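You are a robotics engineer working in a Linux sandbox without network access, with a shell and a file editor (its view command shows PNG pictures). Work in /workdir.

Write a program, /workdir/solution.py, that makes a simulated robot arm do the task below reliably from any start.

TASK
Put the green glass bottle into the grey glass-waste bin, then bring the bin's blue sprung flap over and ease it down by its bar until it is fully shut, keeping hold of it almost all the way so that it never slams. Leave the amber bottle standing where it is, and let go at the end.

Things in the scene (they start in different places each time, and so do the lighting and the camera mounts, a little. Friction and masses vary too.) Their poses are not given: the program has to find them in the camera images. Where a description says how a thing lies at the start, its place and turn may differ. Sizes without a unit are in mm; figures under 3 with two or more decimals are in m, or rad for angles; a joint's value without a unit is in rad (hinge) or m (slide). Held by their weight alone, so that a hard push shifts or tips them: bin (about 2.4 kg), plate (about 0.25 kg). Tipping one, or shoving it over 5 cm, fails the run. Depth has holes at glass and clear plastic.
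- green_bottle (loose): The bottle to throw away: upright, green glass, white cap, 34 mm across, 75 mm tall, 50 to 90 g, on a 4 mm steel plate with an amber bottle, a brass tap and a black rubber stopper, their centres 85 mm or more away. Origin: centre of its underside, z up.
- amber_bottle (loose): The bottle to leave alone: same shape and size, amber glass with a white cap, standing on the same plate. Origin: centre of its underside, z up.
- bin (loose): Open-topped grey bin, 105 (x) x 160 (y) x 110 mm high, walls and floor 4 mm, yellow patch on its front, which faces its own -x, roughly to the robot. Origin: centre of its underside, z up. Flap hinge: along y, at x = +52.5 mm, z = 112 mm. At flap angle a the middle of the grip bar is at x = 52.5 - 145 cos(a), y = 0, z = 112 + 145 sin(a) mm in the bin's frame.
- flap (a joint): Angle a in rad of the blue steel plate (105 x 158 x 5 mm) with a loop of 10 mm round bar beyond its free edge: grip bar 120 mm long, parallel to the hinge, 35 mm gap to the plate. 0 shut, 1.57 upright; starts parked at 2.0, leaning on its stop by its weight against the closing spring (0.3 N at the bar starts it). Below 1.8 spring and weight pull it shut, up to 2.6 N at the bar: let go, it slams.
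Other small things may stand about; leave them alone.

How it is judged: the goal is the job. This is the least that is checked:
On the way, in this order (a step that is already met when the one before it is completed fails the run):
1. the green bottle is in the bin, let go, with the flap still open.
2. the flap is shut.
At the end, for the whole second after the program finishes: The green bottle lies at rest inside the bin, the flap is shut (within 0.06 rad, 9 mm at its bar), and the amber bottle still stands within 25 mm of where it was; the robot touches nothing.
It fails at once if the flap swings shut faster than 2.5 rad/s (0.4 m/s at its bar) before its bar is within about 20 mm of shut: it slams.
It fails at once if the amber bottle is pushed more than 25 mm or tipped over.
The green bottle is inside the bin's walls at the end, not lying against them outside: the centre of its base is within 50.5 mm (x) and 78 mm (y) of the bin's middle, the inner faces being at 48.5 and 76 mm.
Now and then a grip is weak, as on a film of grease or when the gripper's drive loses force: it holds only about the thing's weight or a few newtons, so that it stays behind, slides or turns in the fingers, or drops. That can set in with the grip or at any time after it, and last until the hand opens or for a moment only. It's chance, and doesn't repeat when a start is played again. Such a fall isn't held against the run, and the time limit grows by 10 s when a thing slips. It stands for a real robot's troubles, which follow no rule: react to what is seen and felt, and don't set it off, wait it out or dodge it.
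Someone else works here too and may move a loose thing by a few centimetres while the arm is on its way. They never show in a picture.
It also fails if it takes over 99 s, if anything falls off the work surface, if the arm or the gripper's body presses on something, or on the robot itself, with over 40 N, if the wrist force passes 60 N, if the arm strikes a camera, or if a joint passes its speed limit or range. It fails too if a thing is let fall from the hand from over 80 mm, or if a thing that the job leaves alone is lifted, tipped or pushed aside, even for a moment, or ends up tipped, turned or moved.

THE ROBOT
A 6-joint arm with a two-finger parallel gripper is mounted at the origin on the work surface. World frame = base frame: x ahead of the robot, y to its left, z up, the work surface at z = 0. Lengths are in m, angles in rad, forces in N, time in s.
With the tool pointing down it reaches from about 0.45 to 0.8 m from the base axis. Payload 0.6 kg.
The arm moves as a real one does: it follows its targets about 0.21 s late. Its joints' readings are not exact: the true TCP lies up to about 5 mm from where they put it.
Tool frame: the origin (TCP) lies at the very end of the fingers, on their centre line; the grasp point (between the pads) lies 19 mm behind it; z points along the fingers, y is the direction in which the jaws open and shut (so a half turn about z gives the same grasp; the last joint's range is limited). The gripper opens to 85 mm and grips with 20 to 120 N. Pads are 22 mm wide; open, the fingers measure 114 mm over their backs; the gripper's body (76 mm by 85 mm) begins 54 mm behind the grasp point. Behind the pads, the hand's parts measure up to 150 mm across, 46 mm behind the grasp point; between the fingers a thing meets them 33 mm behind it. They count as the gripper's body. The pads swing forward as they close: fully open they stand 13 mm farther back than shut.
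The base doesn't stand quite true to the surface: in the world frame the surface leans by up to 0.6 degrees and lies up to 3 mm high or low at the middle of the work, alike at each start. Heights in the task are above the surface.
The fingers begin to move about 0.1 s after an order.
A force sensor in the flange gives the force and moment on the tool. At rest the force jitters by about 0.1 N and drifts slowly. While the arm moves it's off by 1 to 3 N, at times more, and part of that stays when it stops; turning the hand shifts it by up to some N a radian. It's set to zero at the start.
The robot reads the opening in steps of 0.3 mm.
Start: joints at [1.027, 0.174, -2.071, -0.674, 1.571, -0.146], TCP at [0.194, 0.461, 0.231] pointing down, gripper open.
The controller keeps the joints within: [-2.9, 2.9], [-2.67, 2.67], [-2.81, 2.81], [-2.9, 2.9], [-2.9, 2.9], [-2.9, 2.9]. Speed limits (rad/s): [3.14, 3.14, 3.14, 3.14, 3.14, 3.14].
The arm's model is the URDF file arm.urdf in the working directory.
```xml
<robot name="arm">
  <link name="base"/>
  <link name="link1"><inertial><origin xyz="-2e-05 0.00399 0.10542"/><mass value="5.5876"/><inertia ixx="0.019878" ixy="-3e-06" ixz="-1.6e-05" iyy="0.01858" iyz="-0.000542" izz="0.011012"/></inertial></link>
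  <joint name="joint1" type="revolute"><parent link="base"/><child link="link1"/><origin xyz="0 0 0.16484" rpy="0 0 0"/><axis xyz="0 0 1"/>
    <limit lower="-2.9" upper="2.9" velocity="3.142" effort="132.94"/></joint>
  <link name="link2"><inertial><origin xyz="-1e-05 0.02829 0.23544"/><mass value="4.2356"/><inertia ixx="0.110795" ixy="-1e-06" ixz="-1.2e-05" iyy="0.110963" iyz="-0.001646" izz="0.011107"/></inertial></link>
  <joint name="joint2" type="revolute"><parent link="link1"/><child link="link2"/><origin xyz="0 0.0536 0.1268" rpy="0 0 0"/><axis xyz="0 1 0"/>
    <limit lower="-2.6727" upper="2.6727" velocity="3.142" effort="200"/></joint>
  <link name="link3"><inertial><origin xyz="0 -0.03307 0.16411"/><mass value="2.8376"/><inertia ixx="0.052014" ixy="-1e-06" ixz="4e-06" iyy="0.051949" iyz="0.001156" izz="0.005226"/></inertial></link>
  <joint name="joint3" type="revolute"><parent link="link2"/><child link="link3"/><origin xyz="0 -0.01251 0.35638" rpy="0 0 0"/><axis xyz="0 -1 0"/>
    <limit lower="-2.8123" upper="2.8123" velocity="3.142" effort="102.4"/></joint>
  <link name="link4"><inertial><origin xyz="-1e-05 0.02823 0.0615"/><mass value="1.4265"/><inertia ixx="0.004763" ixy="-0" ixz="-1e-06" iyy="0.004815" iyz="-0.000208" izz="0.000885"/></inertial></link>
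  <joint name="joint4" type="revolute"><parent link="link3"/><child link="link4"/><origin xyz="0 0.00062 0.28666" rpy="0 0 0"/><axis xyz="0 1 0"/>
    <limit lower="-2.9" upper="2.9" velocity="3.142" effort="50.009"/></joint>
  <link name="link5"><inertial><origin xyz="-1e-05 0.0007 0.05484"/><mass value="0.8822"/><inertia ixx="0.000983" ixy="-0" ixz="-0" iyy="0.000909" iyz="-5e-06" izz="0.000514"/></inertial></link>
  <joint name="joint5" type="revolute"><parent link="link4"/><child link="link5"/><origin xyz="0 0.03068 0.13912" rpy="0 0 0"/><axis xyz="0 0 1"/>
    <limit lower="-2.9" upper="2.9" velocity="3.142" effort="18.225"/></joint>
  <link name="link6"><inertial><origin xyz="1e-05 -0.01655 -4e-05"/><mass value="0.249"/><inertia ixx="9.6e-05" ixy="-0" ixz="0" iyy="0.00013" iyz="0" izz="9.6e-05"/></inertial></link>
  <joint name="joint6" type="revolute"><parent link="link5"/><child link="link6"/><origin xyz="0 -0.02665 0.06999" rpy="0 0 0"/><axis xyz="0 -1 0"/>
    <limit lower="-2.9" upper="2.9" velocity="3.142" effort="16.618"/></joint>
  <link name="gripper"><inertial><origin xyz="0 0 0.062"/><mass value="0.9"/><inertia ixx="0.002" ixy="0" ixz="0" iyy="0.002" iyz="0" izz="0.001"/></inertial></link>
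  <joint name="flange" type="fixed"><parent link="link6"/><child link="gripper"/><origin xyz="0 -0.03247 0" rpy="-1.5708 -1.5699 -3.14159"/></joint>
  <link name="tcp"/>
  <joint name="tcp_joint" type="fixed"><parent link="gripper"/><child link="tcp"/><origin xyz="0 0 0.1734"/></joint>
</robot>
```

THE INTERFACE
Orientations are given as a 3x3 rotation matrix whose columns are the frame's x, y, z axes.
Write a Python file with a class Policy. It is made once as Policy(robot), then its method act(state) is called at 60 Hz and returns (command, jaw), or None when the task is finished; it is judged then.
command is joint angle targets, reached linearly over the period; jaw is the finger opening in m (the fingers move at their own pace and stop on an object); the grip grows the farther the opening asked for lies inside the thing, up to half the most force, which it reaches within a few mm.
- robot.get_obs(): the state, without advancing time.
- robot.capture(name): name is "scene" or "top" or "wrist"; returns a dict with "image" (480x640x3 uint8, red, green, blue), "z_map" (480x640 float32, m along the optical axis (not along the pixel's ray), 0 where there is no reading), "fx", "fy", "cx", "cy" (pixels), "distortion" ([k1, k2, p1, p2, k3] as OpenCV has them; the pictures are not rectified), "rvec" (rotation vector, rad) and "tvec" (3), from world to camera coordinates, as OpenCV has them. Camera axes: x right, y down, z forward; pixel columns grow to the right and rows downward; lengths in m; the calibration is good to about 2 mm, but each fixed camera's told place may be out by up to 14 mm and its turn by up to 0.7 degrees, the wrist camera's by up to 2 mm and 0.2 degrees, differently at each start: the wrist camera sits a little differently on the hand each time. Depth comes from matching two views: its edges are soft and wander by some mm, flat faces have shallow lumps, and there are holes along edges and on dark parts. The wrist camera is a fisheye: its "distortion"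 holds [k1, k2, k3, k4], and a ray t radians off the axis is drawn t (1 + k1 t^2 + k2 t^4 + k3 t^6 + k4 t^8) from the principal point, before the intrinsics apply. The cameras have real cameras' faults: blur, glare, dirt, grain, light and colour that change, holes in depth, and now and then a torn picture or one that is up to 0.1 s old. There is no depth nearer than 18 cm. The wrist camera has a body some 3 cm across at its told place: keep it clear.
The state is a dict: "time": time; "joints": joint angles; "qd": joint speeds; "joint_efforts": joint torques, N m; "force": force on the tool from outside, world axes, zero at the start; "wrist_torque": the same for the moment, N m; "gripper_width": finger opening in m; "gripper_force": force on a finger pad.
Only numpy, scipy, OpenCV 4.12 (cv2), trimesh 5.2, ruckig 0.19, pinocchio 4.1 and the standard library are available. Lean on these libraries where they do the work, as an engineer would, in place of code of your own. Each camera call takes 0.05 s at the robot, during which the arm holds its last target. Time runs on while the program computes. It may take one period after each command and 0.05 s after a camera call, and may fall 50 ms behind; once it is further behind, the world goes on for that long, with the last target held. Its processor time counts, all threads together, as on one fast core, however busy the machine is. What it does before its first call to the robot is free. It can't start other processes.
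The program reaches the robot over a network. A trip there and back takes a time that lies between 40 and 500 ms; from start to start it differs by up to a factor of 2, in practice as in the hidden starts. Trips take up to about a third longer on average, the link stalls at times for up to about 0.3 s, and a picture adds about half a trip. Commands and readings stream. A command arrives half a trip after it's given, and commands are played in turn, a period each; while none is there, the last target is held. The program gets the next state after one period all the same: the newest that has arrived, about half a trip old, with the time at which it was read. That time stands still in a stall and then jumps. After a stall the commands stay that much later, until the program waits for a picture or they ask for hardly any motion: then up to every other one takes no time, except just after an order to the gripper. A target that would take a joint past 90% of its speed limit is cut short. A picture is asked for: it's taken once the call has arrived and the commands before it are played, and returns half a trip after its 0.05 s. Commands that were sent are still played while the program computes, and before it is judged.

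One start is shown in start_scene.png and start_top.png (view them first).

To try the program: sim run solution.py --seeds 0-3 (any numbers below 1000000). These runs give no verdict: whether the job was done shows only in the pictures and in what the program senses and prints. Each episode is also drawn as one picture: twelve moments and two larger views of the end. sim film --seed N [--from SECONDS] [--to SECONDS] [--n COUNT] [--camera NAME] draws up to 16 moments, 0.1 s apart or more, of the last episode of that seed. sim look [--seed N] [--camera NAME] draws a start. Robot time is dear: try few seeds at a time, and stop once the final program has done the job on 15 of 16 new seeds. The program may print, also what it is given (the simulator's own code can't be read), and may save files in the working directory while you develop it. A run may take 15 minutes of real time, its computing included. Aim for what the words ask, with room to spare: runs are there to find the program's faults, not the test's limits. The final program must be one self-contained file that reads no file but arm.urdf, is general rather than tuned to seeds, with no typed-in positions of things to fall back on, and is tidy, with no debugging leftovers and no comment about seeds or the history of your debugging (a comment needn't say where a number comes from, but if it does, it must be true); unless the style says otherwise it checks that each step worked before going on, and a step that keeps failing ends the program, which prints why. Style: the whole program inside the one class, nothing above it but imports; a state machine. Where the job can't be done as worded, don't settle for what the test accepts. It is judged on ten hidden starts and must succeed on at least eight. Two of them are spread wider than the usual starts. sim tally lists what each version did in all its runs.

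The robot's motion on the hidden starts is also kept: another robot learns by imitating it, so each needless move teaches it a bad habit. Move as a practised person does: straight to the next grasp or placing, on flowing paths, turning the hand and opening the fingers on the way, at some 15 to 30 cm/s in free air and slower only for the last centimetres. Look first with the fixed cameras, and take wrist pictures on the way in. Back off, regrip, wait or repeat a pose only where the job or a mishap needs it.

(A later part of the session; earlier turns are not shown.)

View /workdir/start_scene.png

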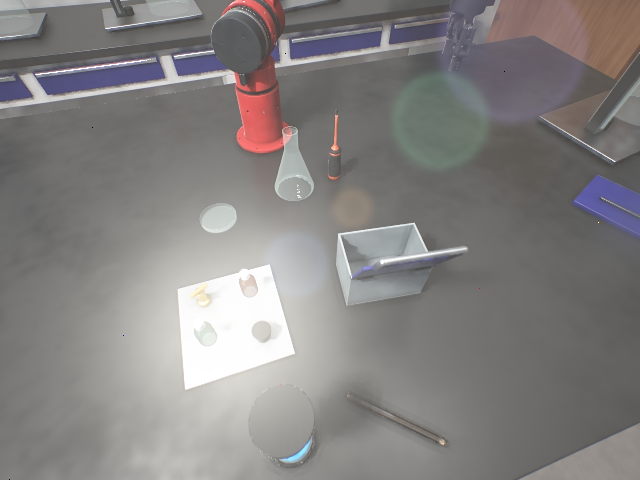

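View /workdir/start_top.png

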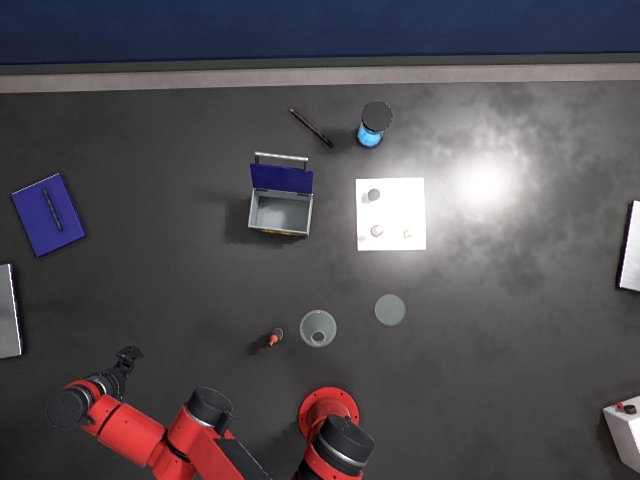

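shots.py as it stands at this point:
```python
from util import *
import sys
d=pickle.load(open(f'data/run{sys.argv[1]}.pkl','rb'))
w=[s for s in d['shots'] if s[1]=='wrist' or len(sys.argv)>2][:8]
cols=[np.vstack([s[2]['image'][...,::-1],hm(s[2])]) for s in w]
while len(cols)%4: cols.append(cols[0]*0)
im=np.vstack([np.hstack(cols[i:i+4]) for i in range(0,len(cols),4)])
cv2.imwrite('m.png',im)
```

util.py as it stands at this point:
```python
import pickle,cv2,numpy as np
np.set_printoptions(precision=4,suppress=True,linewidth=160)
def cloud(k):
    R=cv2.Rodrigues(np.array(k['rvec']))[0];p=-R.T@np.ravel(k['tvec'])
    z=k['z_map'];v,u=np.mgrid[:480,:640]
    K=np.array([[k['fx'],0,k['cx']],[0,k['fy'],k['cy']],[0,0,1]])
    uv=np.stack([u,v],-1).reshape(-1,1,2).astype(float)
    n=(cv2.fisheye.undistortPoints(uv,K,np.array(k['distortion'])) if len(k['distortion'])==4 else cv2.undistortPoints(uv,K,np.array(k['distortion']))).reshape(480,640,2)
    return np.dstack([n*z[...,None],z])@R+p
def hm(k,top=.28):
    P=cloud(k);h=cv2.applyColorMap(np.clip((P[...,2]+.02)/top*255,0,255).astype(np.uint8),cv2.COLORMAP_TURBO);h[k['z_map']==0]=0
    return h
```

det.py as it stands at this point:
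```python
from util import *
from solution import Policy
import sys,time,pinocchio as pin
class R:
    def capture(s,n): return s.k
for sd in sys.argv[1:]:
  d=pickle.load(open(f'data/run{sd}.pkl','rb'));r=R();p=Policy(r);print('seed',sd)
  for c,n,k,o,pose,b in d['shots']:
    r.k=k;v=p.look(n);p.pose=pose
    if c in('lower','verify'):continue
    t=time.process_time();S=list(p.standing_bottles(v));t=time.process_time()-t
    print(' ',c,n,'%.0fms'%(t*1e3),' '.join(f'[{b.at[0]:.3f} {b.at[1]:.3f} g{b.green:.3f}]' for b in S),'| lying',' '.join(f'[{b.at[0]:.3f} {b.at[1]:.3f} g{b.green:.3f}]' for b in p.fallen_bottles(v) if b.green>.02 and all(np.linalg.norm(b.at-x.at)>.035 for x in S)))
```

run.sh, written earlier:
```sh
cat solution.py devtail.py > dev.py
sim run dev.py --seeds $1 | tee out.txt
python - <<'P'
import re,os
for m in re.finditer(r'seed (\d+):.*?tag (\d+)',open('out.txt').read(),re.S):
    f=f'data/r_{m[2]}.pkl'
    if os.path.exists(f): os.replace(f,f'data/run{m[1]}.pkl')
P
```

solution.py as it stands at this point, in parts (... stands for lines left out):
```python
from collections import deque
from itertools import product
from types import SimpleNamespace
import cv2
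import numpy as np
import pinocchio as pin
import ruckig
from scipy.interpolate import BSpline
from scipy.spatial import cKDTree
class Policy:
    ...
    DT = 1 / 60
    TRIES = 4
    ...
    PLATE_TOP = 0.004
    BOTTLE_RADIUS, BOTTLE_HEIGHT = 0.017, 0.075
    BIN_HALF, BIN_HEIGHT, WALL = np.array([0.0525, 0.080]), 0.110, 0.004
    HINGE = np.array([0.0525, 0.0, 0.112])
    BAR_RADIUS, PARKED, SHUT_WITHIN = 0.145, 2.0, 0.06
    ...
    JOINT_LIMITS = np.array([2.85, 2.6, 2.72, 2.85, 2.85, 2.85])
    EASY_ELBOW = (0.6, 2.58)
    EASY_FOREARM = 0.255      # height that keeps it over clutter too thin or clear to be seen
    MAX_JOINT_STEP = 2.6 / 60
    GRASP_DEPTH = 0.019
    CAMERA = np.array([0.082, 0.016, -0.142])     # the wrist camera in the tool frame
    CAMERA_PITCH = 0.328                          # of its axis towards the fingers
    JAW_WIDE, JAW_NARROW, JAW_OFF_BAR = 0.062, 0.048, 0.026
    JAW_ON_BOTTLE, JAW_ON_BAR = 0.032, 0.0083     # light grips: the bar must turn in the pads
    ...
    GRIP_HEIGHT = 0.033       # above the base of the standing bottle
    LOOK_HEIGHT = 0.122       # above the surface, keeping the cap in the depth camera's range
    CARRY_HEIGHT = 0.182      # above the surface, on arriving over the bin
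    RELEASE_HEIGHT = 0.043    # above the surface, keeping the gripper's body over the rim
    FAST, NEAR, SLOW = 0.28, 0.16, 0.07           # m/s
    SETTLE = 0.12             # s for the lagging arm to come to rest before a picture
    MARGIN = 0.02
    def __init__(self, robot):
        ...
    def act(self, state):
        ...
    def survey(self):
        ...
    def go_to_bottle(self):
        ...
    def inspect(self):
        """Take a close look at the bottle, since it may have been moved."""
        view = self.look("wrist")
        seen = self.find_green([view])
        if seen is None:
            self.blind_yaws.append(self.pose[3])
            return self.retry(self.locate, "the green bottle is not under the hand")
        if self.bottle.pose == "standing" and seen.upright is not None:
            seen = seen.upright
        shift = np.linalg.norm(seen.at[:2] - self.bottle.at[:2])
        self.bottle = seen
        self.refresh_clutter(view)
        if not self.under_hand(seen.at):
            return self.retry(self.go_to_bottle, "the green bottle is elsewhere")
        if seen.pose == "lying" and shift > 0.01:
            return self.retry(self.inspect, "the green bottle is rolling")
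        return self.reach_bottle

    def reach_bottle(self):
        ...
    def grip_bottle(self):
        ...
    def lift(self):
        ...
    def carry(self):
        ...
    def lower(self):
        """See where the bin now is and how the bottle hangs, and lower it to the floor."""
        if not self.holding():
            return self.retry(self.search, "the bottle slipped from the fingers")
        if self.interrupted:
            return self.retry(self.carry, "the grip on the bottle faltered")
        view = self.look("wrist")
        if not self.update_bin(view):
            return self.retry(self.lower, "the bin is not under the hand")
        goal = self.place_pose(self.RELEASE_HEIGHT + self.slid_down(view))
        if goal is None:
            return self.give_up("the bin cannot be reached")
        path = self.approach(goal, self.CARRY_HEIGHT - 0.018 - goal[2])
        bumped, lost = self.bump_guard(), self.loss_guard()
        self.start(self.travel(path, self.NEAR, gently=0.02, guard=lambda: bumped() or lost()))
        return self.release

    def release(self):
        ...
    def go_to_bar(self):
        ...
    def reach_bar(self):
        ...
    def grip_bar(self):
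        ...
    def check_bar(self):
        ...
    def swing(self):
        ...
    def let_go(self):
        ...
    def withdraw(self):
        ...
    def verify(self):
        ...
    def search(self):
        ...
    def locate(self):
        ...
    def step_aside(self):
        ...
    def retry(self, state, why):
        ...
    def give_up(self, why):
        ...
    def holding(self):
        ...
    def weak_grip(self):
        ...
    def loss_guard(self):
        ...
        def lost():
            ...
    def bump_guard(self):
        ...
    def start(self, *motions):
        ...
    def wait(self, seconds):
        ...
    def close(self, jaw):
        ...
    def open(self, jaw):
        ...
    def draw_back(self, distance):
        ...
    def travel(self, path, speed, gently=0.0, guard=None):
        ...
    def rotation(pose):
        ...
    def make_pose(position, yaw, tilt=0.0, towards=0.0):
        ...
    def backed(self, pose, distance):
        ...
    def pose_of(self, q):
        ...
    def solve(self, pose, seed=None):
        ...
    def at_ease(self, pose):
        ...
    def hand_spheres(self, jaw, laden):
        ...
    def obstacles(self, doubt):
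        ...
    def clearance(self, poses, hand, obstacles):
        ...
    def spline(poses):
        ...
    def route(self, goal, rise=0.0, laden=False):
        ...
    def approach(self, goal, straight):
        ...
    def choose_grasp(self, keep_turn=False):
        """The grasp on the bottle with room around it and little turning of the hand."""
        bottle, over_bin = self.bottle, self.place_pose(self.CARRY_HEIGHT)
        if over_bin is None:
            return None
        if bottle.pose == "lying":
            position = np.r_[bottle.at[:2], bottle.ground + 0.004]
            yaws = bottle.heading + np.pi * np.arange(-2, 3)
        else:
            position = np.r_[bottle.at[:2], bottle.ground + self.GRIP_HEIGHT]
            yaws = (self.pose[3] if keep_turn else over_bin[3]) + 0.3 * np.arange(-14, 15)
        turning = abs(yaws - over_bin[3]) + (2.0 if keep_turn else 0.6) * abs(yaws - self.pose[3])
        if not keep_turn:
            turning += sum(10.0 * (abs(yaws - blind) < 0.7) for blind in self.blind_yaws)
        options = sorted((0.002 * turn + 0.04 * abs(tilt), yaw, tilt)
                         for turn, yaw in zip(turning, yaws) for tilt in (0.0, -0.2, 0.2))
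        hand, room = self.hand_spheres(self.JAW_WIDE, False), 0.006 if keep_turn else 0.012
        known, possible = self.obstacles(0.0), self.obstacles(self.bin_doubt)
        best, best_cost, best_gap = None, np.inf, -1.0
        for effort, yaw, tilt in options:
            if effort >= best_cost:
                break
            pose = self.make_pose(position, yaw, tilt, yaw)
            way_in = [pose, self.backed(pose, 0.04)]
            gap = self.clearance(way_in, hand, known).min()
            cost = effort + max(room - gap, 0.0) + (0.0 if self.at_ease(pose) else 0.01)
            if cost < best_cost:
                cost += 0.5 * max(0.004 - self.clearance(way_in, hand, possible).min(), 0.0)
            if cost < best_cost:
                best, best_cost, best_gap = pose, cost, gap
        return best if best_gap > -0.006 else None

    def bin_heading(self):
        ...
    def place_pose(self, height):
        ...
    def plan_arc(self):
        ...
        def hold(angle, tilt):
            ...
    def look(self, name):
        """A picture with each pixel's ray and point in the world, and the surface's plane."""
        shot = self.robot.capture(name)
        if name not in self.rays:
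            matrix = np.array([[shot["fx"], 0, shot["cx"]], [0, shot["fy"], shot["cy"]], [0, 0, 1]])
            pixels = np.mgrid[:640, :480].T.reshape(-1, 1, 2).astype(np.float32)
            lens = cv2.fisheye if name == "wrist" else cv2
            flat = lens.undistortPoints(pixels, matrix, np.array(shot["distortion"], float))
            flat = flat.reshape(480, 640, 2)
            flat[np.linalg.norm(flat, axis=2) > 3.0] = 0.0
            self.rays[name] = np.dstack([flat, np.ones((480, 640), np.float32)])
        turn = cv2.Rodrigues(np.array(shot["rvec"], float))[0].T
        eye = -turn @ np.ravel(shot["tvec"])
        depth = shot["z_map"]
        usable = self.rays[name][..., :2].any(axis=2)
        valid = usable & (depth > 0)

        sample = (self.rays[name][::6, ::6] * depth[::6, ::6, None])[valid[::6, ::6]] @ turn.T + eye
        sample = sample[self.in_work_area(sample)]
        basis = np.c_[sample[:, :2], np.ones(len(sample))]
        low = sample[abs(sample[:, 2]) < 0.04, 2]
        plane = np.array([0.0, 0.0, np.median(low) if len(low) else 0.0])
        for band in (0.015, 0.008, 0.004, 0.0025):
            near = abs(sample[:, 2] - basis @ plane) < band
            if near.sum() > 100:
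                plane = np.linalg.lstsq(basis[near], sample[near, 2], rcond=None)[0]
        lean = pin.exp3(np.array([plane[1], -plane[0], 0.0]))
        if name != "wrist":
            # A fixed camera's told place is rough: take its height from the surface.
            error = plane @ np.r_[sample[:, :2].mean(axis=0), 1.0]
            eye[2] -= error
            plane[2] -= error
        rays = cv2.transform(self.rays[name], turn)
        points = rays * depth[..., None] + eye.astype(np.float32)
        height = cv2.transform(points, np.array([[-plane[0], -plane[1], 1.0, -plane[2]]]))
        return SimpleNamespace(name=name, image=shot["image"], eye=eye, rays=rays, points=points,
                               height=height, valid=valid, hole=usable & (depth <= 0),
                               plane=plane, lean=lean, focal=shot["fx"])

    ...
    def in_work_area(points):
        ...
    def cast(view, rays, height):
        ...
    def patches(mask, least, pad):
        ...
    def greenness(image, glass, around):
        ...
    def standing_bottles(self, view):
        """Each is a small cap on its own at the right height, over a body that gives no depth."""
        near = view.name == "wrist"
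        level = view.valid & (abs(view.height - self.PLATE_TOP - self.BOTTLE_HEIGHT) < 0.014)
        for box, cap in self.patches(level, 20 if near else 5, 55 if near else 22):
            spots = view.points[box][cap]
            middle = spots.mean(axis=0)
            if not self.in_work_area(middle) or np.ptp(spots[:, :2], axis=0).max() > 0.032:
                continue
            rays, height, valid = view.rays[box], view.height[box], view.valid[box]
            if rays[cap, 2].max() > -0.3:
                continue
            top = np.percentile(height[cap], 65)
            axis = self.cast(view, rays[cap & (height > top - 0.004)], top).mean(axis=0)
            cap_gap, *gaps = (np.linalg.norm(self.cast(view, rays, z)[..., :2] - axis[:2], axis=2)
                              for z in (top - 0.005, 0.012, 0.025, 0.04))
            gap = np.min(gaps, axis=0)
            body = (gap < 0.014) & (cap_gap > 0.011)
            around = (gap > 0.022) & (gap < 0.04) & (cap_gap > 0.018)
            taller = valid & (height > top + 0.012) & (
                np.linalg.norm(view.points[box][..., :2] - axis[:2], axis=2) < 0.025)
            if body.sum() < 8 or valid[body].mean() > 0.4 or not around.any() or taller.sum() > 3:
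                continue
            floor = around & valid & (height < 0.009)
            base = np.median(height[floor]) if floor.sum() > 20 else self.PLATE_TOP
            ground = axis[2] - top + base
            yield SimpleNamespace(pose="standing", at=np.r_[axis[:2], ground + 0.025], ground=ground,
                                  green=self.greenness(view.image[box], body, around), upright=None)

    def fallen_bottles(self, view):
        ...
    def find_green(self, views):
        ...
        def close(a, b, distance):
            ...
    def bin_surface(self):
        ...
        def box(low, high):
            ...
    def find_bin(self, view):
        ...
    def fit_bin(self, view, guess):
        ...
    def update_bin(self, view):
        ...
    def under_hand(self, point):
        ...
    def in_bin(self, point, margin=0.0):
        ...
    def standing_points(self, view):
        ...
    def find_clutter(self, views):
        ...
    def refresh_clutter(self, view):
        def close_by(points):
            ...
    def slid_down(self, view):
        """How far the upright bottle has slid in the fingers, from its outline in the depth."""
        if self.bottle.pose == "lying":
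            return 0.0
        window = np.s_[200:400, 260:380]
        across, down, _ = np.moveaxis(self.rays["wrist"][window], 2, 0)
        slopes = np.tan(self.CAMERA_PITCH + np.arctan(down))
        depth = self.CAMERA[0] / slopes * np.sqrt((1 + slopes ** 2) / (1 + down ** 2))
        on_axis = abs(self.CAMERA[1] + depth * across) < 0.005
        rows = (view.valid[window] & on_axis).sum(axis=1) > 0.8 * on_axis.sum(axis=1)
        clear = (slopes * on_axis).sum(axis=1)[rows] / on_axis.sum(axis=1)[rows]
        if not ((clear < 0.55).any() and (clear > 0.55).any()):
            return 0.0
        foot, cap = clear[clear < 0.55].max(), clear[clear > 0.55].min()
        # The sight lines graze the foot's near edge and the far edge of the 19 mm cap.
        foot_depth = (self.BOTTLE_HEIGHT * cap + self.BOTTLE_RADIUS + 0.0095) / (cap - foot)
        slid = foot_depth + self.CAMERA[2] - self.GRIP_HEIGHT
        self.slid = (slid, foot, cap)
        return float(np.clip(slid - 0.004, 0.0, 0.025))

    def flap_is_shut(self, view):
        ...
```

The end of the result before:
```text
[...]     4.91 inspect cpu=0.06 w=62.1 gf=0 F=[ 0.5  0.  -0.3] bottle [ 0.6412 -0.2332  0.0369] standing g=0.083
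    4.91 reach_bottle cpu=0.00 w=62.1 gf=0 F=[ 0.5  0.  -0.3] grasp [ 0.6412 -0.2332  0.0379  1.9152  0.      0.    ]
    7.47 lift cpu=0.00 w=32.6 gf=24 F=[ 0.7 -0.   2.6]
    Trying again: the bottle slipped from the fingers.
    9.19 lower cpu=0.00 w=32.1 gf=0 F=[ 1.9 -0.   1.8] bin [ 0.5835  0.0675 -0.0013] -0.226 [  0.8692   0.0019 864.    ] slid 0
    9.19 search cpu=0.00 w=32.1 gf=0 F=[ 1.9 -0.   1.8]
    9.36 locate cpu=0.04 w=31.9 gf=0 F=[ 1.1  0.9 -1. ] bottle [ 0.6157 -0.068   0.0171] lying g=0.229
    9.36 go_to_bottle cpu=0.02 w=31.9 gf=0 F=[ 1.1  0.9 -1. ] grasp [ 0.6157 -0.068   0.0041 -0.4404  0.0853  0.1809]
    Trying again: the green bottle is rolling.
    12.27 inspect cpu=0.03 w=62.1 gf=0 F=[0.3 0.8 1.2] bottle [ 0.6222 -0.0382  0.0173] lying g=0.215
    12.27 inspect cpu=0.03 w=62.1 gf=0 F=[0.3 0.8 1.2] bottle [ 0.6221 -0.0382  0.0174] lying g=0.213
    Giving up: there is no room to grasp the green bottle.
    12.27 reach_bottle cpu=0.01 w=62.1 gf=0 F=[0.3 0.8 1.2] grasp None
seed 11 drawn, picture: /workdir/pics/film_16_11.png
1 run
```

```bash
cd /workdir; python shots.py 10; cp m.png m2.png; python shots.py 11; python -c "
import cv2,numpy as np
cv2.imwrite('m.png',np.vstack([cv2.imread('m2.png')[:960],cv2.imread('m.png')[:960]]))"; sim film --seed 11 --from 8 --to 12.5 --n 16
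```

View /workdir/m.png

```text
picture: /workdir/pics/part_0_11.png
```

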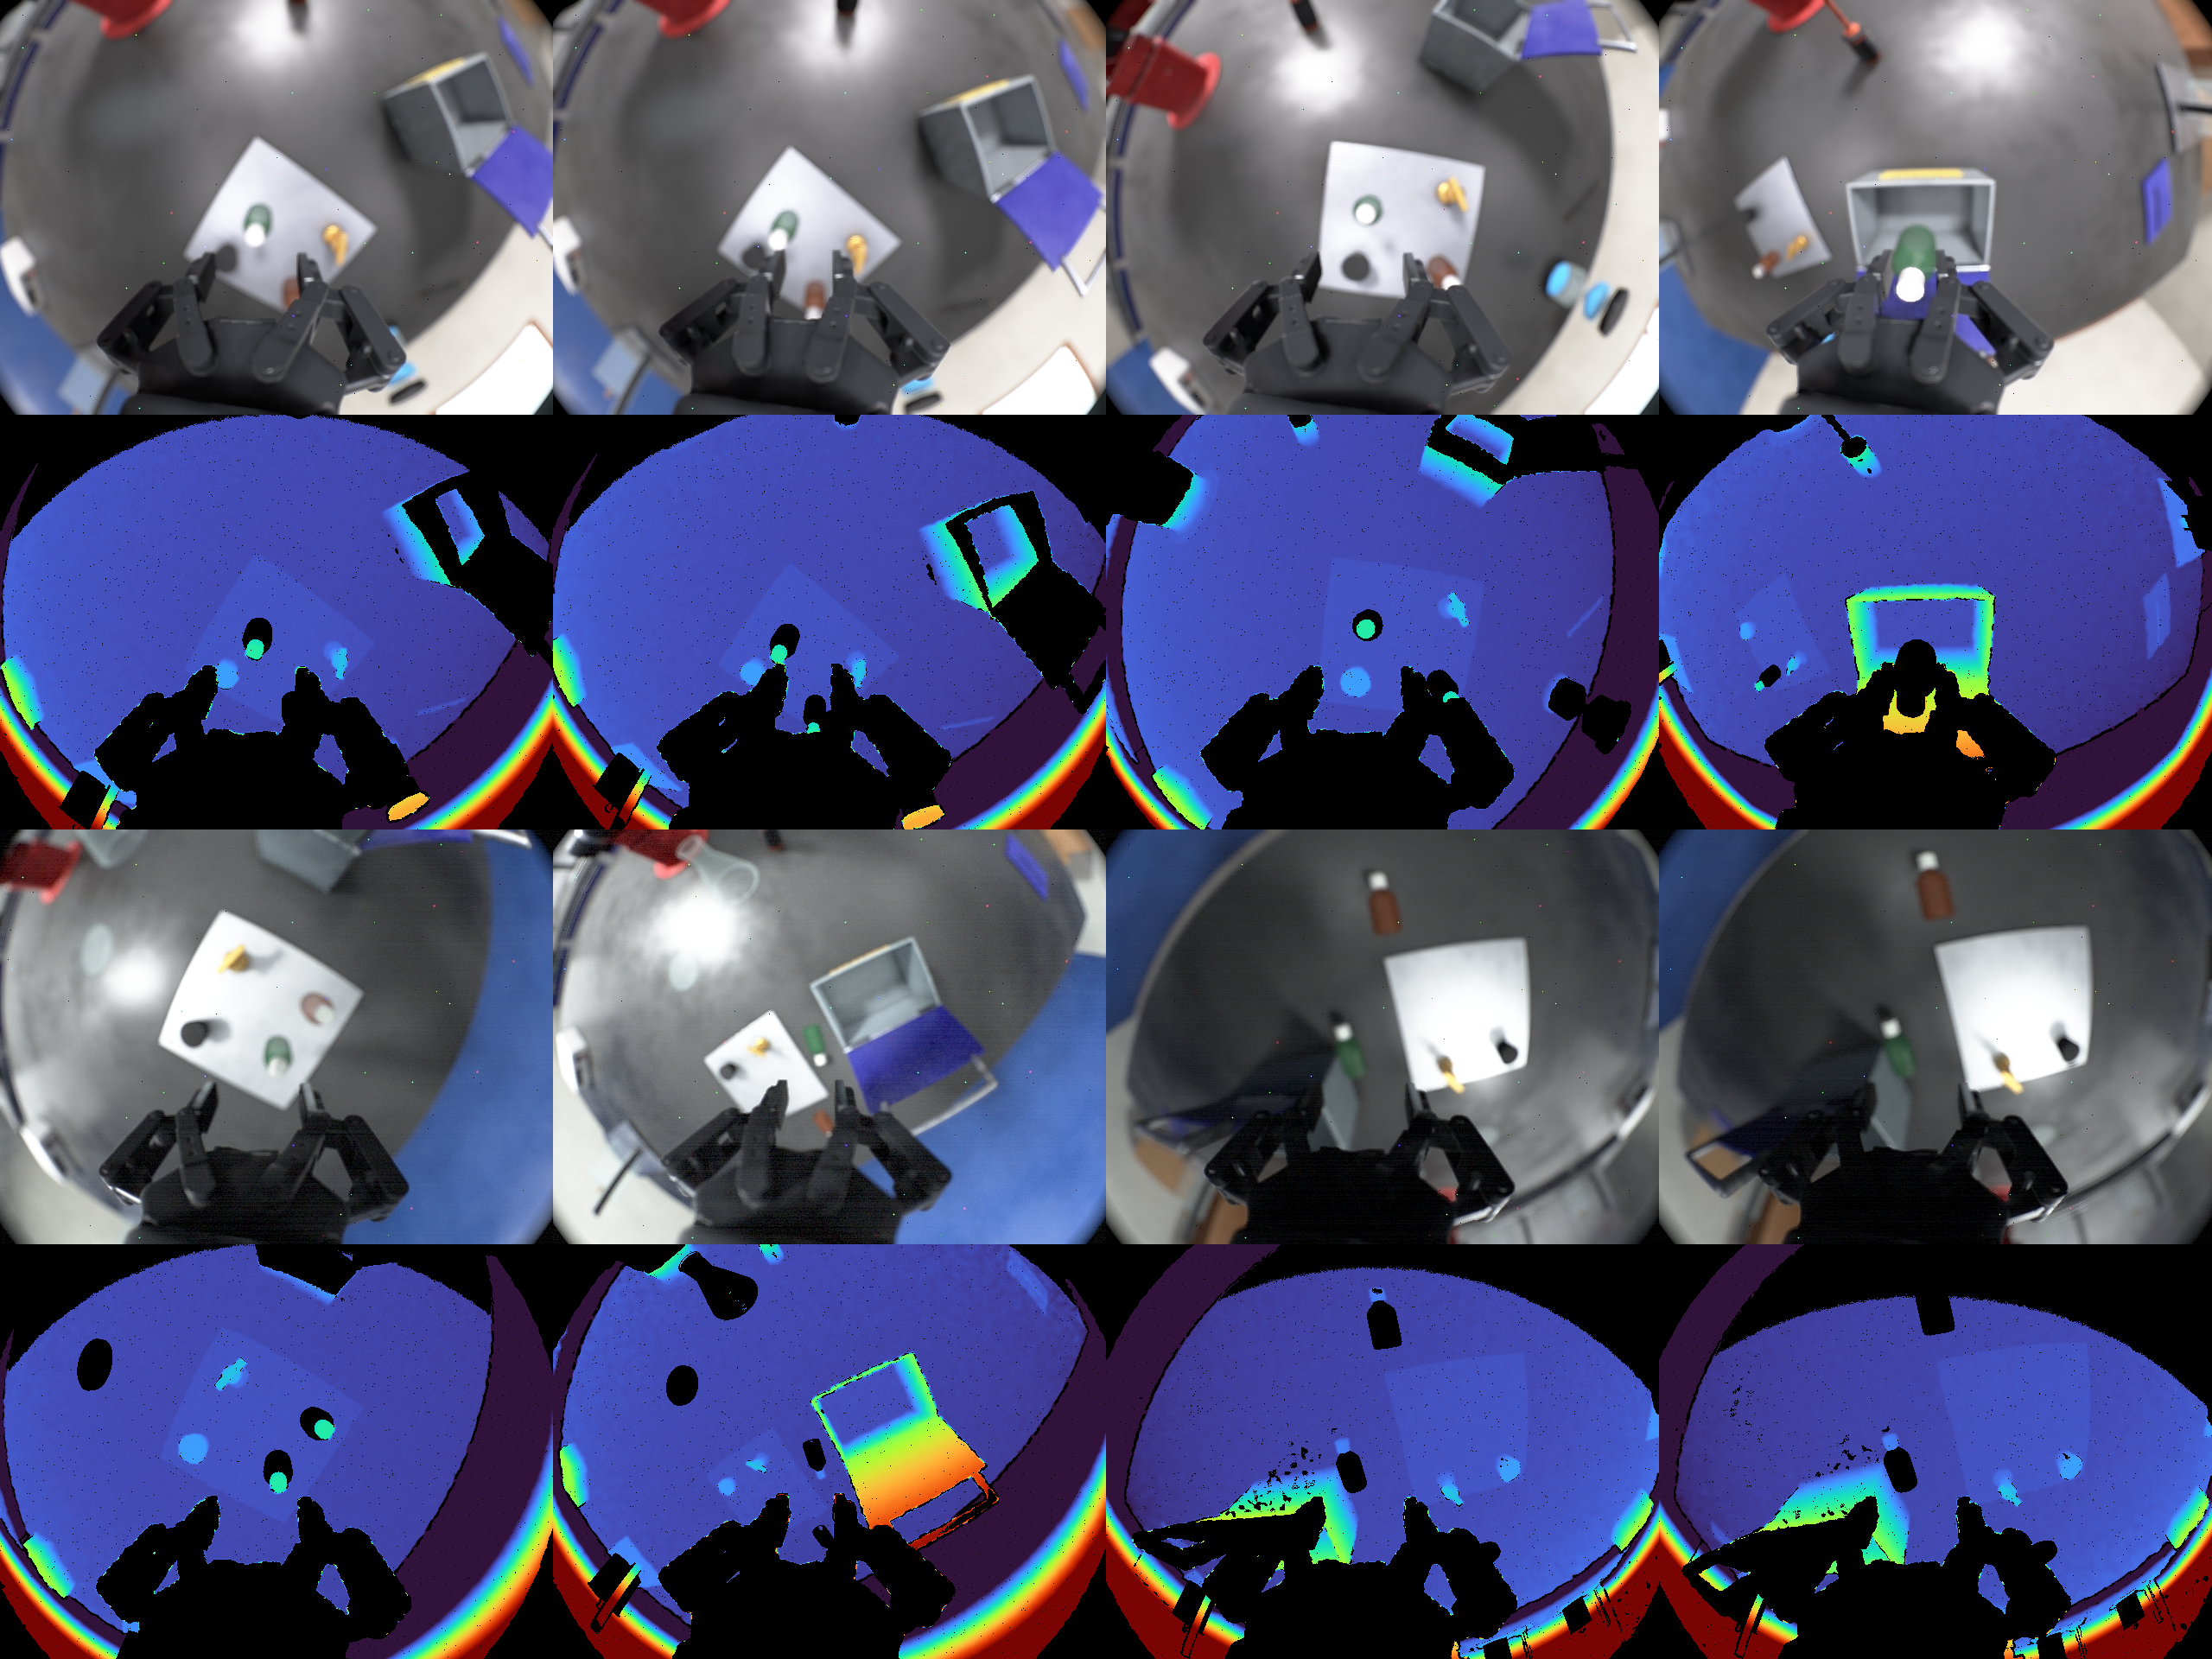

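```bash
cd /workdir; python - <<'E'
from util import *
from solution import Policy
class R:
    def capture(s,n): return s.k
r=R();p=Policy(r)
d=pickle.load(open('data/run11.pkl','rb'))
r.k=d['shots'][2][2];v=p.look('wrist')
level = v.valid & (abs(v.height - .079) < 0.014)
for box,cap in p.patches(level,20,55):
    s=v.points[box][cap];print(cap.sum(),s.mean(0),np.ptp(s,axis=0))
    h=v.height[box];top=np.percentile(h[cap],65)
    t=v.valid[box]&(h>top+.012)&(np.linalg.norm(v.points[box][...,:2]-s.mean(0)[:2],axis=2)<.025);print(t.sum(),v.points[box][t][:5])
for l in d['log'][::4]:
    if l[1]['time']>11.2: print(l[0],round(l[1]['time'],2),p.pose_of(np.array(l[1]['joints'])),np.round(l[1]['force'],1))
E
```

View /workdir/pics/film_16_11.png

```text
392 [ 0.6644 -0.1719  0.0774] [0.0196 0.0178 0.0149]
0 []
377 [ 0.6428 -0.2364  0.0766] [0.0183 0.0215 0.0155]
5 [[ 0.6643 -0.2371  0.0966]
 [ 0.6639 -0.2383  0.0965]
 [ 0.6657 -0.2438  0.1009]
 [ 0.6647 -0.2424  0.1051]
 [ 0.6649 -0.247   0.114 ]]
417 [ 0.0185 -0.8718  0.0856] [0.1396 0.2843 0.028 ]
52 [[ 0.0145 -0.8478  0.1133]
 [ 0.0181 -0.8472  0.1104]
 [ 0.0197 -0.8489  0.107 ]
 [ 0.0199 -0.8524  0.1032]
 [ 0.0152 -0.8538  0.1118]]
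864 [ 1.6508 -0.6178  0.0746] [0.0401 0.7545 0.0298]
118 [[ 1.6632 -0.6041  0.0935]
 [ 1.6655 -0.6015  0.0967]
 [ 1.6663 -0.5982  0.1002]
 [ 1.6628 -0.6097  0.0938]
 [ 1.658  -0.604   0.0982]]
75 [-0.1014 -2.179   0.0899] [0.2065 0.0437 0.0275]
3 [[-0.1234 -2.1759  0.1111]
 [-0.1135 -2.1674  0.1065]
 [-0.1018 -2.1621  0.11  ]]
go_to_bottle 11.22 [ 0.6078 -0.0482  0.2873  1.322   0.0317  0.069 ] [-0.5 -0.4  1.1]
go_to_bottle 11.29 [ 0.61   -0.0503  0.2872  1.1921  0.0355  0.0772] [ 0.9  0.4 -0.2]
go_to_bottle 11.37 [ 0.6124 -0.0527  0.2861  1.0462  0.0398  0.0865] [-0.4 -0.1  0.3]
go_to_bottle 11.43 [ 0.6146 -0.0548  0.2843  0.9171  0.0436  0.0947] [-2.1 -0.2  0.9]
go_to_bottle 11.5 [ 0.6167 -0.0569  0.2817  0.7889  0.0474  0.1027] [-0.8  0.8  0.6]
go_to_bottle 11.57 [ 0.6191 -0.0592  0.2776  0.6462  0.0517  0.1118] [-0.3 -0.  -0.3]
go_to_bottle 11.64 [ 0.6213 -0.0613  0.2729  0.521   0.0554  0.1196] [ 0.2 -0.3  0.8]
go_to_bottle 11.7 [ 0.6229 -0.0631  0.268   0.4194  0.0585  0.1265] [ 0.7 -0.2 -0.6]
go_to_bottle 11.77 [ 0.6246 -0.0648  0.2621  0.3119  0.0618  0.1339] [0.7 1.1 1.1]
go_to_bottle 11.8 [ 0.6254 -0.0656  0.259   0.2582  0.0634  0.1374] [ 0.2 -0.3  1.4]
go_to_bottle 11.86 [ 0.627  -0.0672  0.2525  0.1641  0.0661  0.1429] [-1.5  1.6  1.4]
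go_to_bottle 11.93 [ 0.6289 -0.069   0.2433  0.0584  0.0691  0.1495] [-2.2  1.2  0.2]
go_to_bottle 12.03 [ 0.6324 -0.072   0.2258 -0.1017  0.0732  0.1572] [-1.   2.   2.6]
go_to_bottle 12.09 [ 0.6339 -0.0733  0.2143 -0.1781  0.0754  0.1616] [-0.4  1.1  2. ]
go_to_bottle 12.16 [ 0.6351 -0.0746  0.1993 -0.2541  0.0778  0.167 ] [-1.4  2.2  2.8]
go_to_bottle 12.2 [ 0.6357 -0.0753  0.1893 -0.2943  0.0791  0.1701] [-0.2  1.   0.6]
```

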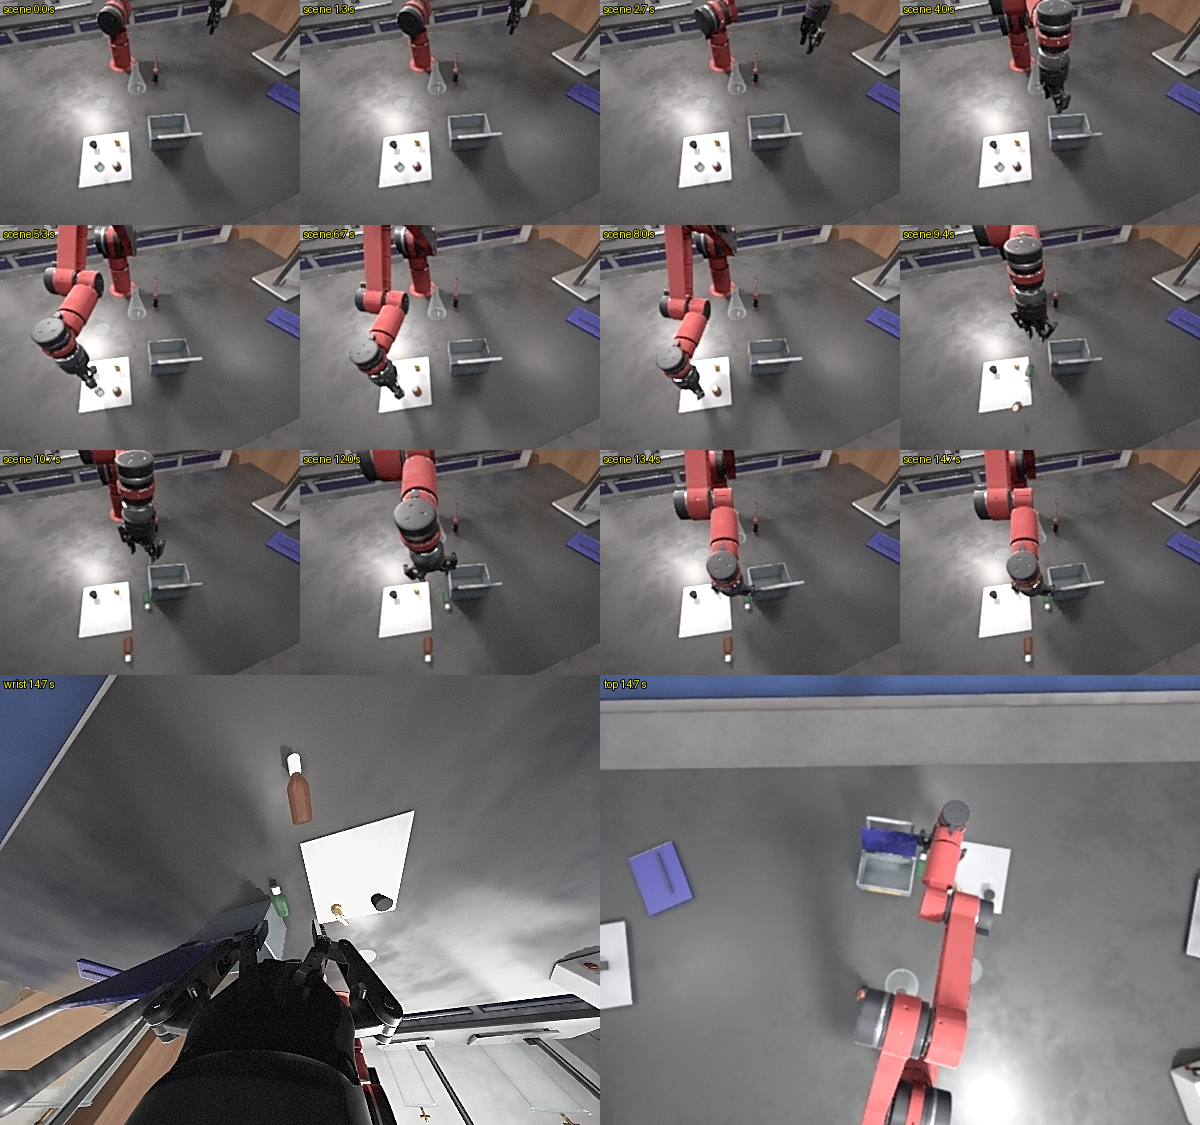

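```bash
cd /workdir; python - <<'E'
s=open('solution.py').read()
def rep(a,b):
    global s
    assert s.count(a)==1,(s.count(a),a)
    s=s.replace(a,b)
rep("way_in = [pose, self.backed(pose, 0.04)]","way_in = np.linspace(pose, self.backed(pose, self.LOOK_HEIGHT - pose[2]), 4)")
rep("return best if best_gap > -0.006 else None","return best if best_gap > -0.003 else None")
rep("""        return SimpleNamespace(name=name, image""","""        if name == "wrist":
            # Depth smears along the fingers' outline.
            big = cv2.morphologyEx((~valid).astype(np.uint8), cv2.MORPH_OPEN, np.ones((9, 9)))
            _, labels = cv2.connectedComponents(big)
            hand = (labels == labels[-1, 320]) & (labels > 0)
            valid &= cv2.dilate(hand.astype(np.uint8), np.ones((7, 7))) == 0
        return SimpleNamespace(name=name, image""")
rep("view.valid[window] & on_axis","~view.hole[window] & on_axis")
rep("taller.sum() > 3","taller.mean() > 0.002")
rep("""        view = self.look("wrist")
        seen = self.find_green([view])
        if seen is not None and seen.pose ==""","""        view = self.look("wrist")
        if self.pose[2] > self.CARRY_HEIGHT - 0.01:
            self.update_bin(view)
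        seen = self.find_green([view])
        if seen is not None and seen.pose ==""")
rep(", plane=plane, lean=lean, focal=shot[\"fx\"])" if ", plane=plane, lean" in s else "plane=plane, lean=lean, focal=shot[\"fx\"])","plane=plane, lean=lean)")
open('solution.py','w').write(s)
E
python det.py 10 11 6 4; python plan.py 0 | grep -cE "FAIL|LIM";  python plan.py 1 w| grep -E "FAIL|LIM|Giv"; bash run.sh 12-19 | grep -vE " (go_to_bottle|lift|check_bar|release|carry|swing|grip_bottle|grip_bar|withdraw|go_to_bar) cpu|tag|drawn"
```

```text
seed 10
  survey top 9ms [0.547 -0.168 g-0.240] [0.433 -0.120 g0.103] | lying 
  survey scene 7ms [0.440 -0.113 g0.101] [0.554 -0.162 g-0.137] | lying 
  inspect wrist 7ms [0.435 -0.121 g0.088] | lying 
  locate wrist 13ms [0.436 -0.119 g0.074] [0.543 -0.166 g-0.293] | lying 
  inspect wrist 8ms [0.436 -0.122 g0.086] | lying 
  reach_bar wrist 7ms [0.497 0.179 g0.111] | lying 
seed 11
  survey top 5ms [0.645 -0.172 g-0.078] [0.625 -0.239 g0.073] | lying 
  survey scene 7ms [0.657 -0.181 g-0.216] [0.635 -0.248 g0.031] | lying 
  inspect wrist 11ms [0.665 -0.172 g-0.153] [0.643 -0.237 g0.106] | lying 
  locate wrist 8ms  | lying [0.616 -0.068 g0.229]
  inspect wrist 3ms  | lying [0.622 -0.038 g0.215]
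  inspect wrist 3ms  | lying [0.622 -0.038 g0.213]
seed 6
  survey top 9ms [0.505 -0.212 g-0.242] [0.376 -0.192 g-0.003] | lying [0.576 0.180 g0.031] [0.566 0.091 g0.028] [0.189 0.528 g0.026]
  survey scene 5ms [0.390 -0.191 g0.004] [0.519 -0.210 g-0.134] | lying 
  inspect wrist 3ms  | lying [0.381 -0.198 g0.121]
  inspect wrist 7ms [0.381 -0.186 g0.075] | lying 
  reach_bar wrist 6ms [0.443 0.134 g0.051] | lying 
seed 4
  survey top 10ms [0.535 -0.221 g0.134] [0.432 -0.165 g-0.187] | lying 
  survey scene 12ms [0.434 -0.170 g-0.027] [0.444 -0.168 g-0.019] [0.543 -0.225 g0.043] | lying 
  inspect wrist 10ms [0.451 -0.163 g-0.047] [0.545 -0.220 g0.166] | lying 
  reach_bar wrist 10ms [0.504 0.094 g0.166] [0.443 -0.164 g-0.161] | lying 
0
seed 12: ran (19.74 s, 0.12 s of it while the program computed)
  peaks (forces smoothed over 0.04 s; joint_speed as a share of its limit): {'wrist_N': 5.94, 'joint_speed': 0.47}
  printed:
    0.00 survey cpu=0.21 w=85.4 gf=0 F=[0. 0. 0.] bottle [0.4355 0.2312 0.0301] standing g=0.097 bin [ 0.4504 -0.0985  0.0004] -0.156 [  0.9428   0.0011 769.    ]
    3.17 inspect cpu=0.07 w=62.1 gf=0 F=[1.5 0.8 0.5] bottle [0.426  0.2289 0.0299] standing g=0.147
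    3.17 reach_bottle cpu=0.00 w=62.1 gf=0 F=[1.5 0.8 0.5] grasp [ 0.426   0.2289  0.0379 -1.3978 -0.     -0.    ]
    7.73 lower cpu=0.03 w=32.6 gf=22 F=[ 0.9 -0.9 -0. ] bin [ 0.4491 -0.0994  0.0022] -0.161 [  0.9503   0.0005 543.    ] slid [0.0047 0.3892 0.9208]
    12.04 reach_bar cpu=0.04 w=48.0 gf=0 F=[ 1.2  0.3 -0.6] bin [ 0.4483 -0.0992  0.0023] -0.162 [  0.8763   0.0007 477.    ]
    16.67 let_go cpu=0.00 w=8.9 gf=26 F=[ 2.   0.1 -0.7]
    Done: the green bottle is in the bin and the flap is shut.
    17.98 verify cpu=0.02 w=26.1 gf=0 F=[1.7 0.4 1.3] lid 0.004551516551209328
seed 13: ran (23.4 s, 0.1 s of it while the program computed)
  peaks (forces smoothed over 0.04 s; joint_speed as a share of its limit): {'wrist_N': 6.41, 'joint_speed': 0.5}; upsets: ['bin was moved 32 mm at 6.4 s']
  printed:
    0.00 survey cpu=0.19 w=85.4 gf=0 F=[0. 0. 0.] bottle [0.6295 0.0547 0.0295] standing g=0.105 bin [ 0.6326 -0.2079  0.0007] -0.133 [  0.8485   0.0018 779.    ]
    4.77 inspect cpu=0.06 w=62.1 gf=0 F=[ 3.9 -0.9  0. ] bottle [0.6155 0.0519 0.0307] standing g=0.106
    4.77 reach_bottle cpu=0.01 w=62.1 gf=0 F=[ 3.9 -0.9  0. ] grasp [ 0.6155  0.0519  0.0387 -2.6246 -0.      0.    ]
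    9.33 lower cpu=0.03 w=32.6 gf=21 F=[ 2.1 -2.3 -1.1] bin [ 0.6026 -0.2353  0.0036] -0.120 [  0.9839   0.0005 622.    ] slid [0.0047 0.3892 0.9208]
    14.64 reach_bar cpu=0.04 w=48.0 gf=0 F=[ 5.  -1.6  0.1] bin [ 0.6003 -0.2378  0.0044] -0.117 [  0.8785   0.0006 568.    ]
    19.79 let_go cpu=0.00 w=8.9 gf=25 F=[4.2 2.  1.4]
    Done: the green bottle is in the bin and the flap is shut.
    21.24 verify cpu=0.02 w=26.1 gf=0 F=[ 4.6  1.3 -0.5] lid -0.03312613808190271
seed 14: ran (20.91 s, 0.15 s of it while the program computed)
  peaks (forces smoothed over 0.04 s; joint_speed as a share of its limit): {'wrist_N': 5.89, 'joint_speed': 0.5}
  printed:
    0.00 survey cpu=0.22 w=85.4 gf=0 F=[0. 0. 0.] bottle [0.6426 0.2029 0.0255] standing g=0.088 bin [ 0.6392 -0.0798 -0.0003] 0.182 [  0.9358   0.0009 826.    ]
    3.76 inspect cpu=0.07 w=62.1 gf=0 F=[1.1 0.2 0.5] bottle [0.6434 0.1957 0.0294] standing g=0.123
    3.76 reach_bottle cpu=0.00 w=62.1 gf=0 F=[1.1 0.2 0.5] grasp [ 0.6434  0.1957  0.0374 -1.16   -0.     -0.    ]
    8.37 lower cpu=0.03 w=32.6 gf=21 F=[-0.5 -0.4 -0. ] bin [ 0.6416 -0.0834  0.0021] 0.180 [  0.9565   0.0006 529.    ] slid [0.0047 0.3892 0.9208]
    12.91 reach_bar cpu=0.04 w=48.0 gf=0 F=[-0.2  1.9 -0.1] bin [ 0.6399 -0.0842  0.0026] 0.182 [  0.8754   0.0006 562.    ]
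    17.63 let_go cpu=0.00 w=8.9 gf=26 F=[-2.4  1.8  0.4]
    Done: the green bottle is in the bin and the flap is shut.
    19.05 verify cpu=0.02 w=26.1 gf=0 F=[ 1.1  0.2 -1. ] lid -0.022467945528614842
seed 15: ran (27.97 s, 0.09 s of it while the program computed)
  peaks (forces smoothed over 0.04 s; joint_speed as a share of its limit): {'wrist_N': 5.56, 'joint_speed': 0.61}
  printed:
    0.00 survey cpu=0.18 w=85.4 gf=0 F=[0. 0. 0.] bottle [ 0.6264 -0.2817  0.0269] standing g=0.001 bin [ 0.6018  0.1273 -0.0013] -0.208 [  0.8132   0.0022 696.    ]
    Trying again: the green bottle is not under the hand.
    4.97 inspect cpu=0.06 w=62.1 gf=0 F=[-0.6 -0.6 -0. ] bottle [ 0.6264 -0.2817  0.0269] standing g=0.001
    4.97 locate cpu=0.09 w=62.1 gf=0 F=[-0.6 -0.6 -0. ] bottle [ 0.6226 -0.2909  0.0205] lying g=0.055
    8.68 inspect cpu=0.04 w=62.1 gf=0 F=[-0.3  0.1 -0.1] bottle [ 0.6311 -0.2865  0.0319] standing g=0.114
    8.68 reach_bottle cpu=0.00 w=62.1 gf=0 F=[-0.3  0.1 -0.1] grasp [ 0.6311 -0.2865  0.0399  0.2461  0.     -0.    ]
    14.68 lower cpu=0.03 w=32.6 gf=22 F=[-2.1 -0.3  0.7] bin [0.5999 0.1218 0.0006] -0.229 [  0.9552   0.0005 536.    ] slid [0.0048 0.3939 0.9285]
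    19.54 reach_bar cpu=0.04 w=48.0 gf=0 F=[-0.3  1.1  0.2] bin [0.5985 0.1215 0.0009] -0.226 [  0.8912   0.0007 873.    ]
    24.48 let_go cpu=0.00 w=8.9 gf=28 F=[-1.8 -1.1 -1.1]
    Done: the green bottle is in the bin and the flap is shut.
    25.92 verify cpu=0.02 w=26.1 gf=0 F=[-0.5  0.1  0. ] lid -0.010376798479860108
seed 16: ran (21.27 s, 0.07 s of it while the program computed)
  peaks (forces smoothed over 0.04 s; joint_speed as a share of its limit): {'wrist_N': 4.43, 'joint_speed': 0.49}; upsets: ['bin was moved 20 mm at 7.5 s']
  printed:
    0.00 survey cpu=0.16 w=85.4 gf=0 F=[0. 0. 0.] bottle [0.5682 0.1716 0.0255] standing g=0.143 bin [ 0.5617 -0.1796  0.0022] -0.089 [  0.817    0.0017 716.    ]
    3.62 inspect cpu=0.06 w=62.1 gf=0 F=[-0.9  3.1  0.4] bottle [0.5752 0.1877 0.0293] standing g=0.138
    3.62 reach_bottle cpu=0.01 w=62.1 gf=0 F=[-0.9  3.1  0.4] grasp [ 0.5752  0.1877  0.0373 -1.4307 -0.     -0.    ]
    8.43 lower cpu=0.02 w=32.6 gf=22 F=[ 1.   3.2 -0.8] bin [ 0.5909 -0.1677  0.0019] -0.079 [  0.9638   0.0006 469.    ] slid [0.0033 0.3892 0.9285]
    13.28 reach_bar cpu=0.04 w=48.0 gf=0 F=[-0.8  5.1 -0.6] bin [ 0.5879 -0.1661  0.0024] -0.075 [  0.8848   0.0007 521.    ]
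    18.04 let_go cpu=0.00 w=8.9 gf=28 F=[-2.   5.8 -0.8]
    Done: the green bottle is in the bin and the flap is shut.
    19.46 verify cpu=0.02 w=26.1 gf=0 F=[-1.2  5.  -0. ] lid -0.01280977870786018
seed 17: ran (20.94 s, 0.07 s of it while the program computed)
  peaks (forces smoothed over 0.04 s; joint_speed as a share of its limit): {'wrist_N': 7.66, 'joint_speed': 0.48}
  printed:
    0.00 survey cpu=0.17 w=85.4 gf=0 F=[0. 0. 0.] bottle [ 0.4554 -0.0806  0.0279] standing g=0.130 bin [ 0.4951  0.2278 -0.0003] -0.062 [  0.937   0.001 762.   ]
    3.82 inspect cpu=0.07 w=62.1 gf=0 F=[-1.3 -1.3  0.9] bottle [ 0.4608 -0.0832  0.0322] standing g=0.192
    3.82 reach_bottle cpu=0.00 w=62.1 gf=0 F=[-1.3 -1.3  0.9] grasp [ 0.4608 -0.0832  0.0402  2.4799  0.      0.    ]
    8.34 lower cpu=0.03 w=32.6 gf=21 F=[-2.3 -1.4 -0.9] bin [0.4971 0.222  0.0011] -0.069 [  0.9456   0.0005 515.    ] slid [0.0033 0.3892 0.9285]
    12.92 reach_bar cpu=0.05 w=48.0 gf=0 F=[-0.7  0.1  1.8] bin [0.4998 0.2215 0.0011] -0.073 [  0.8605   0.0006 774.    ]
    17.71 let_go cpu=0.00 w=8.9 gf=29 F=[-5.8  0.4  1.1]
    Done: the green bottle is in the bin and the flap is shut.
    19.02 verify cpu=0.02 w=26.1 gf=0 F=[-0.4  0.1  0.1] lid -4.3035195563257696e-05
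seed 18: ran (23.02 s, 0.07 s of it while the program computed)
  peaks (forces smoothed over 0.04 s; joint_speed as a share of its limit): {'wrist_N': 5.56, 'joint_speed': 0.46}; upsets: ['bin was moved 35 mm at 8.9 s']
  printed:
    0.00 survey cpu=0.17 w=85.4 gf=0 F=[0. 0. 0.] bottle [0.5706 0.1663 0.0281] standing g=0.108 bin [ 0.5687 -0.1333 -0.0006] -0.250 [  0.8215   0.0021 689.    ]
    4.34 inspect cpu=0.07 w=62.1 gf=0 F=[ 3.1 -2.2  1.7] bottle [0.5623 0.1646 0.0303] standing g=0.126
    4.34 reach_bottle cpu=0.01 w=62.1 gf=0 F=[ 3.1 -2.2  1.7] grasp [ 0.5623  0.1646  0.0383 -2.2419 -0.      0.    ]
    9.19 lower cpu=0.03 w=32.6 gf=21 F=[ 0.8 -4.1 -1.7] bin [ 0.5961 -0.1165  0.0025] -0.212 [  0.9635   0.0006 493.    ] slid [0.0033 0.3892 0.9285]
    14.11 reach_bar cpu=0.04 w=48.0 gf=0 F=[ 3.6 -3.3  1. ] bin [ 0.5939 -0.1154  0.0032] -0.212 [  0.8978   0.0005 509.    ]
    19.38 let_go cpu=0.00 w=8.9 gf=27 F=[ 2.7 -2.  -0.3]
    Done: the green bottle is in the bin and the flap is shut.
    20.90 verify cpu=0.02 w=26.1 gf=0 F=[ 2.3 -0.6  0.3] lid -0.02137054434918741
seed 19: ran (21.65 s, 0.09 s of it while the program computed)
  peaks (forces smoothed over 0.04 s; joint_speed as a share of its limit): {'wrist_N': 5.65, 'joint_speed': 0.46}
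  printed:
    0.00 survey cpu=0.18 w=85.4 gf=0 F=[0. 0. 0.] bottle [0.4466 0.2821 0.029 ] standing g=0.145 bin [ 0.4856 -0.0954  0.0012] -0.212 [  0.9436   0.0009 816.    ]
    3.50 inspect cpu=0.07 w=62.1 gf=0 F=[ 1.3 -2.1  2. ] bottle [0.4439 0.277  0.0298] standing g=0.113
    3.50 reach_bottle cpu=0.00 w=62.1 gf=0 F=[ 1.3 -2.1  2. ] grasp [ 0.4439  0.277   0.0378 -1.654  -0.      0.    ]
    8.50 lower cpu=0.03 w=32.6 gf=22 F=[-0.4 -0.6 -1.3] bin [ 0.4835 -0.1006  0.0027] -0.223 [  0.9611   0.0006 566.    ] slid [0.0047 0.3892 0.9208]
    13.18 reach_bar cpu=0.04 w=48.0 gf=0 F=[ 1.1  0.2 -0.6] bin [ 0.4834 -0.1005  0.0034] -0.220 [  0.8598   0.0007 478.    ]
    18.30 let_go cpu=0.00 w=8.9 gf=29 F=[-4.2 -0.7 -0.1]
    Done: the green bottle is in the bin and the flap is shut.
    19.65 verify cpu=0.02 w=26.1 gf=0 F=[-0.3 -1.3 -1.3] lid -0.018751401619653253
8 run
```

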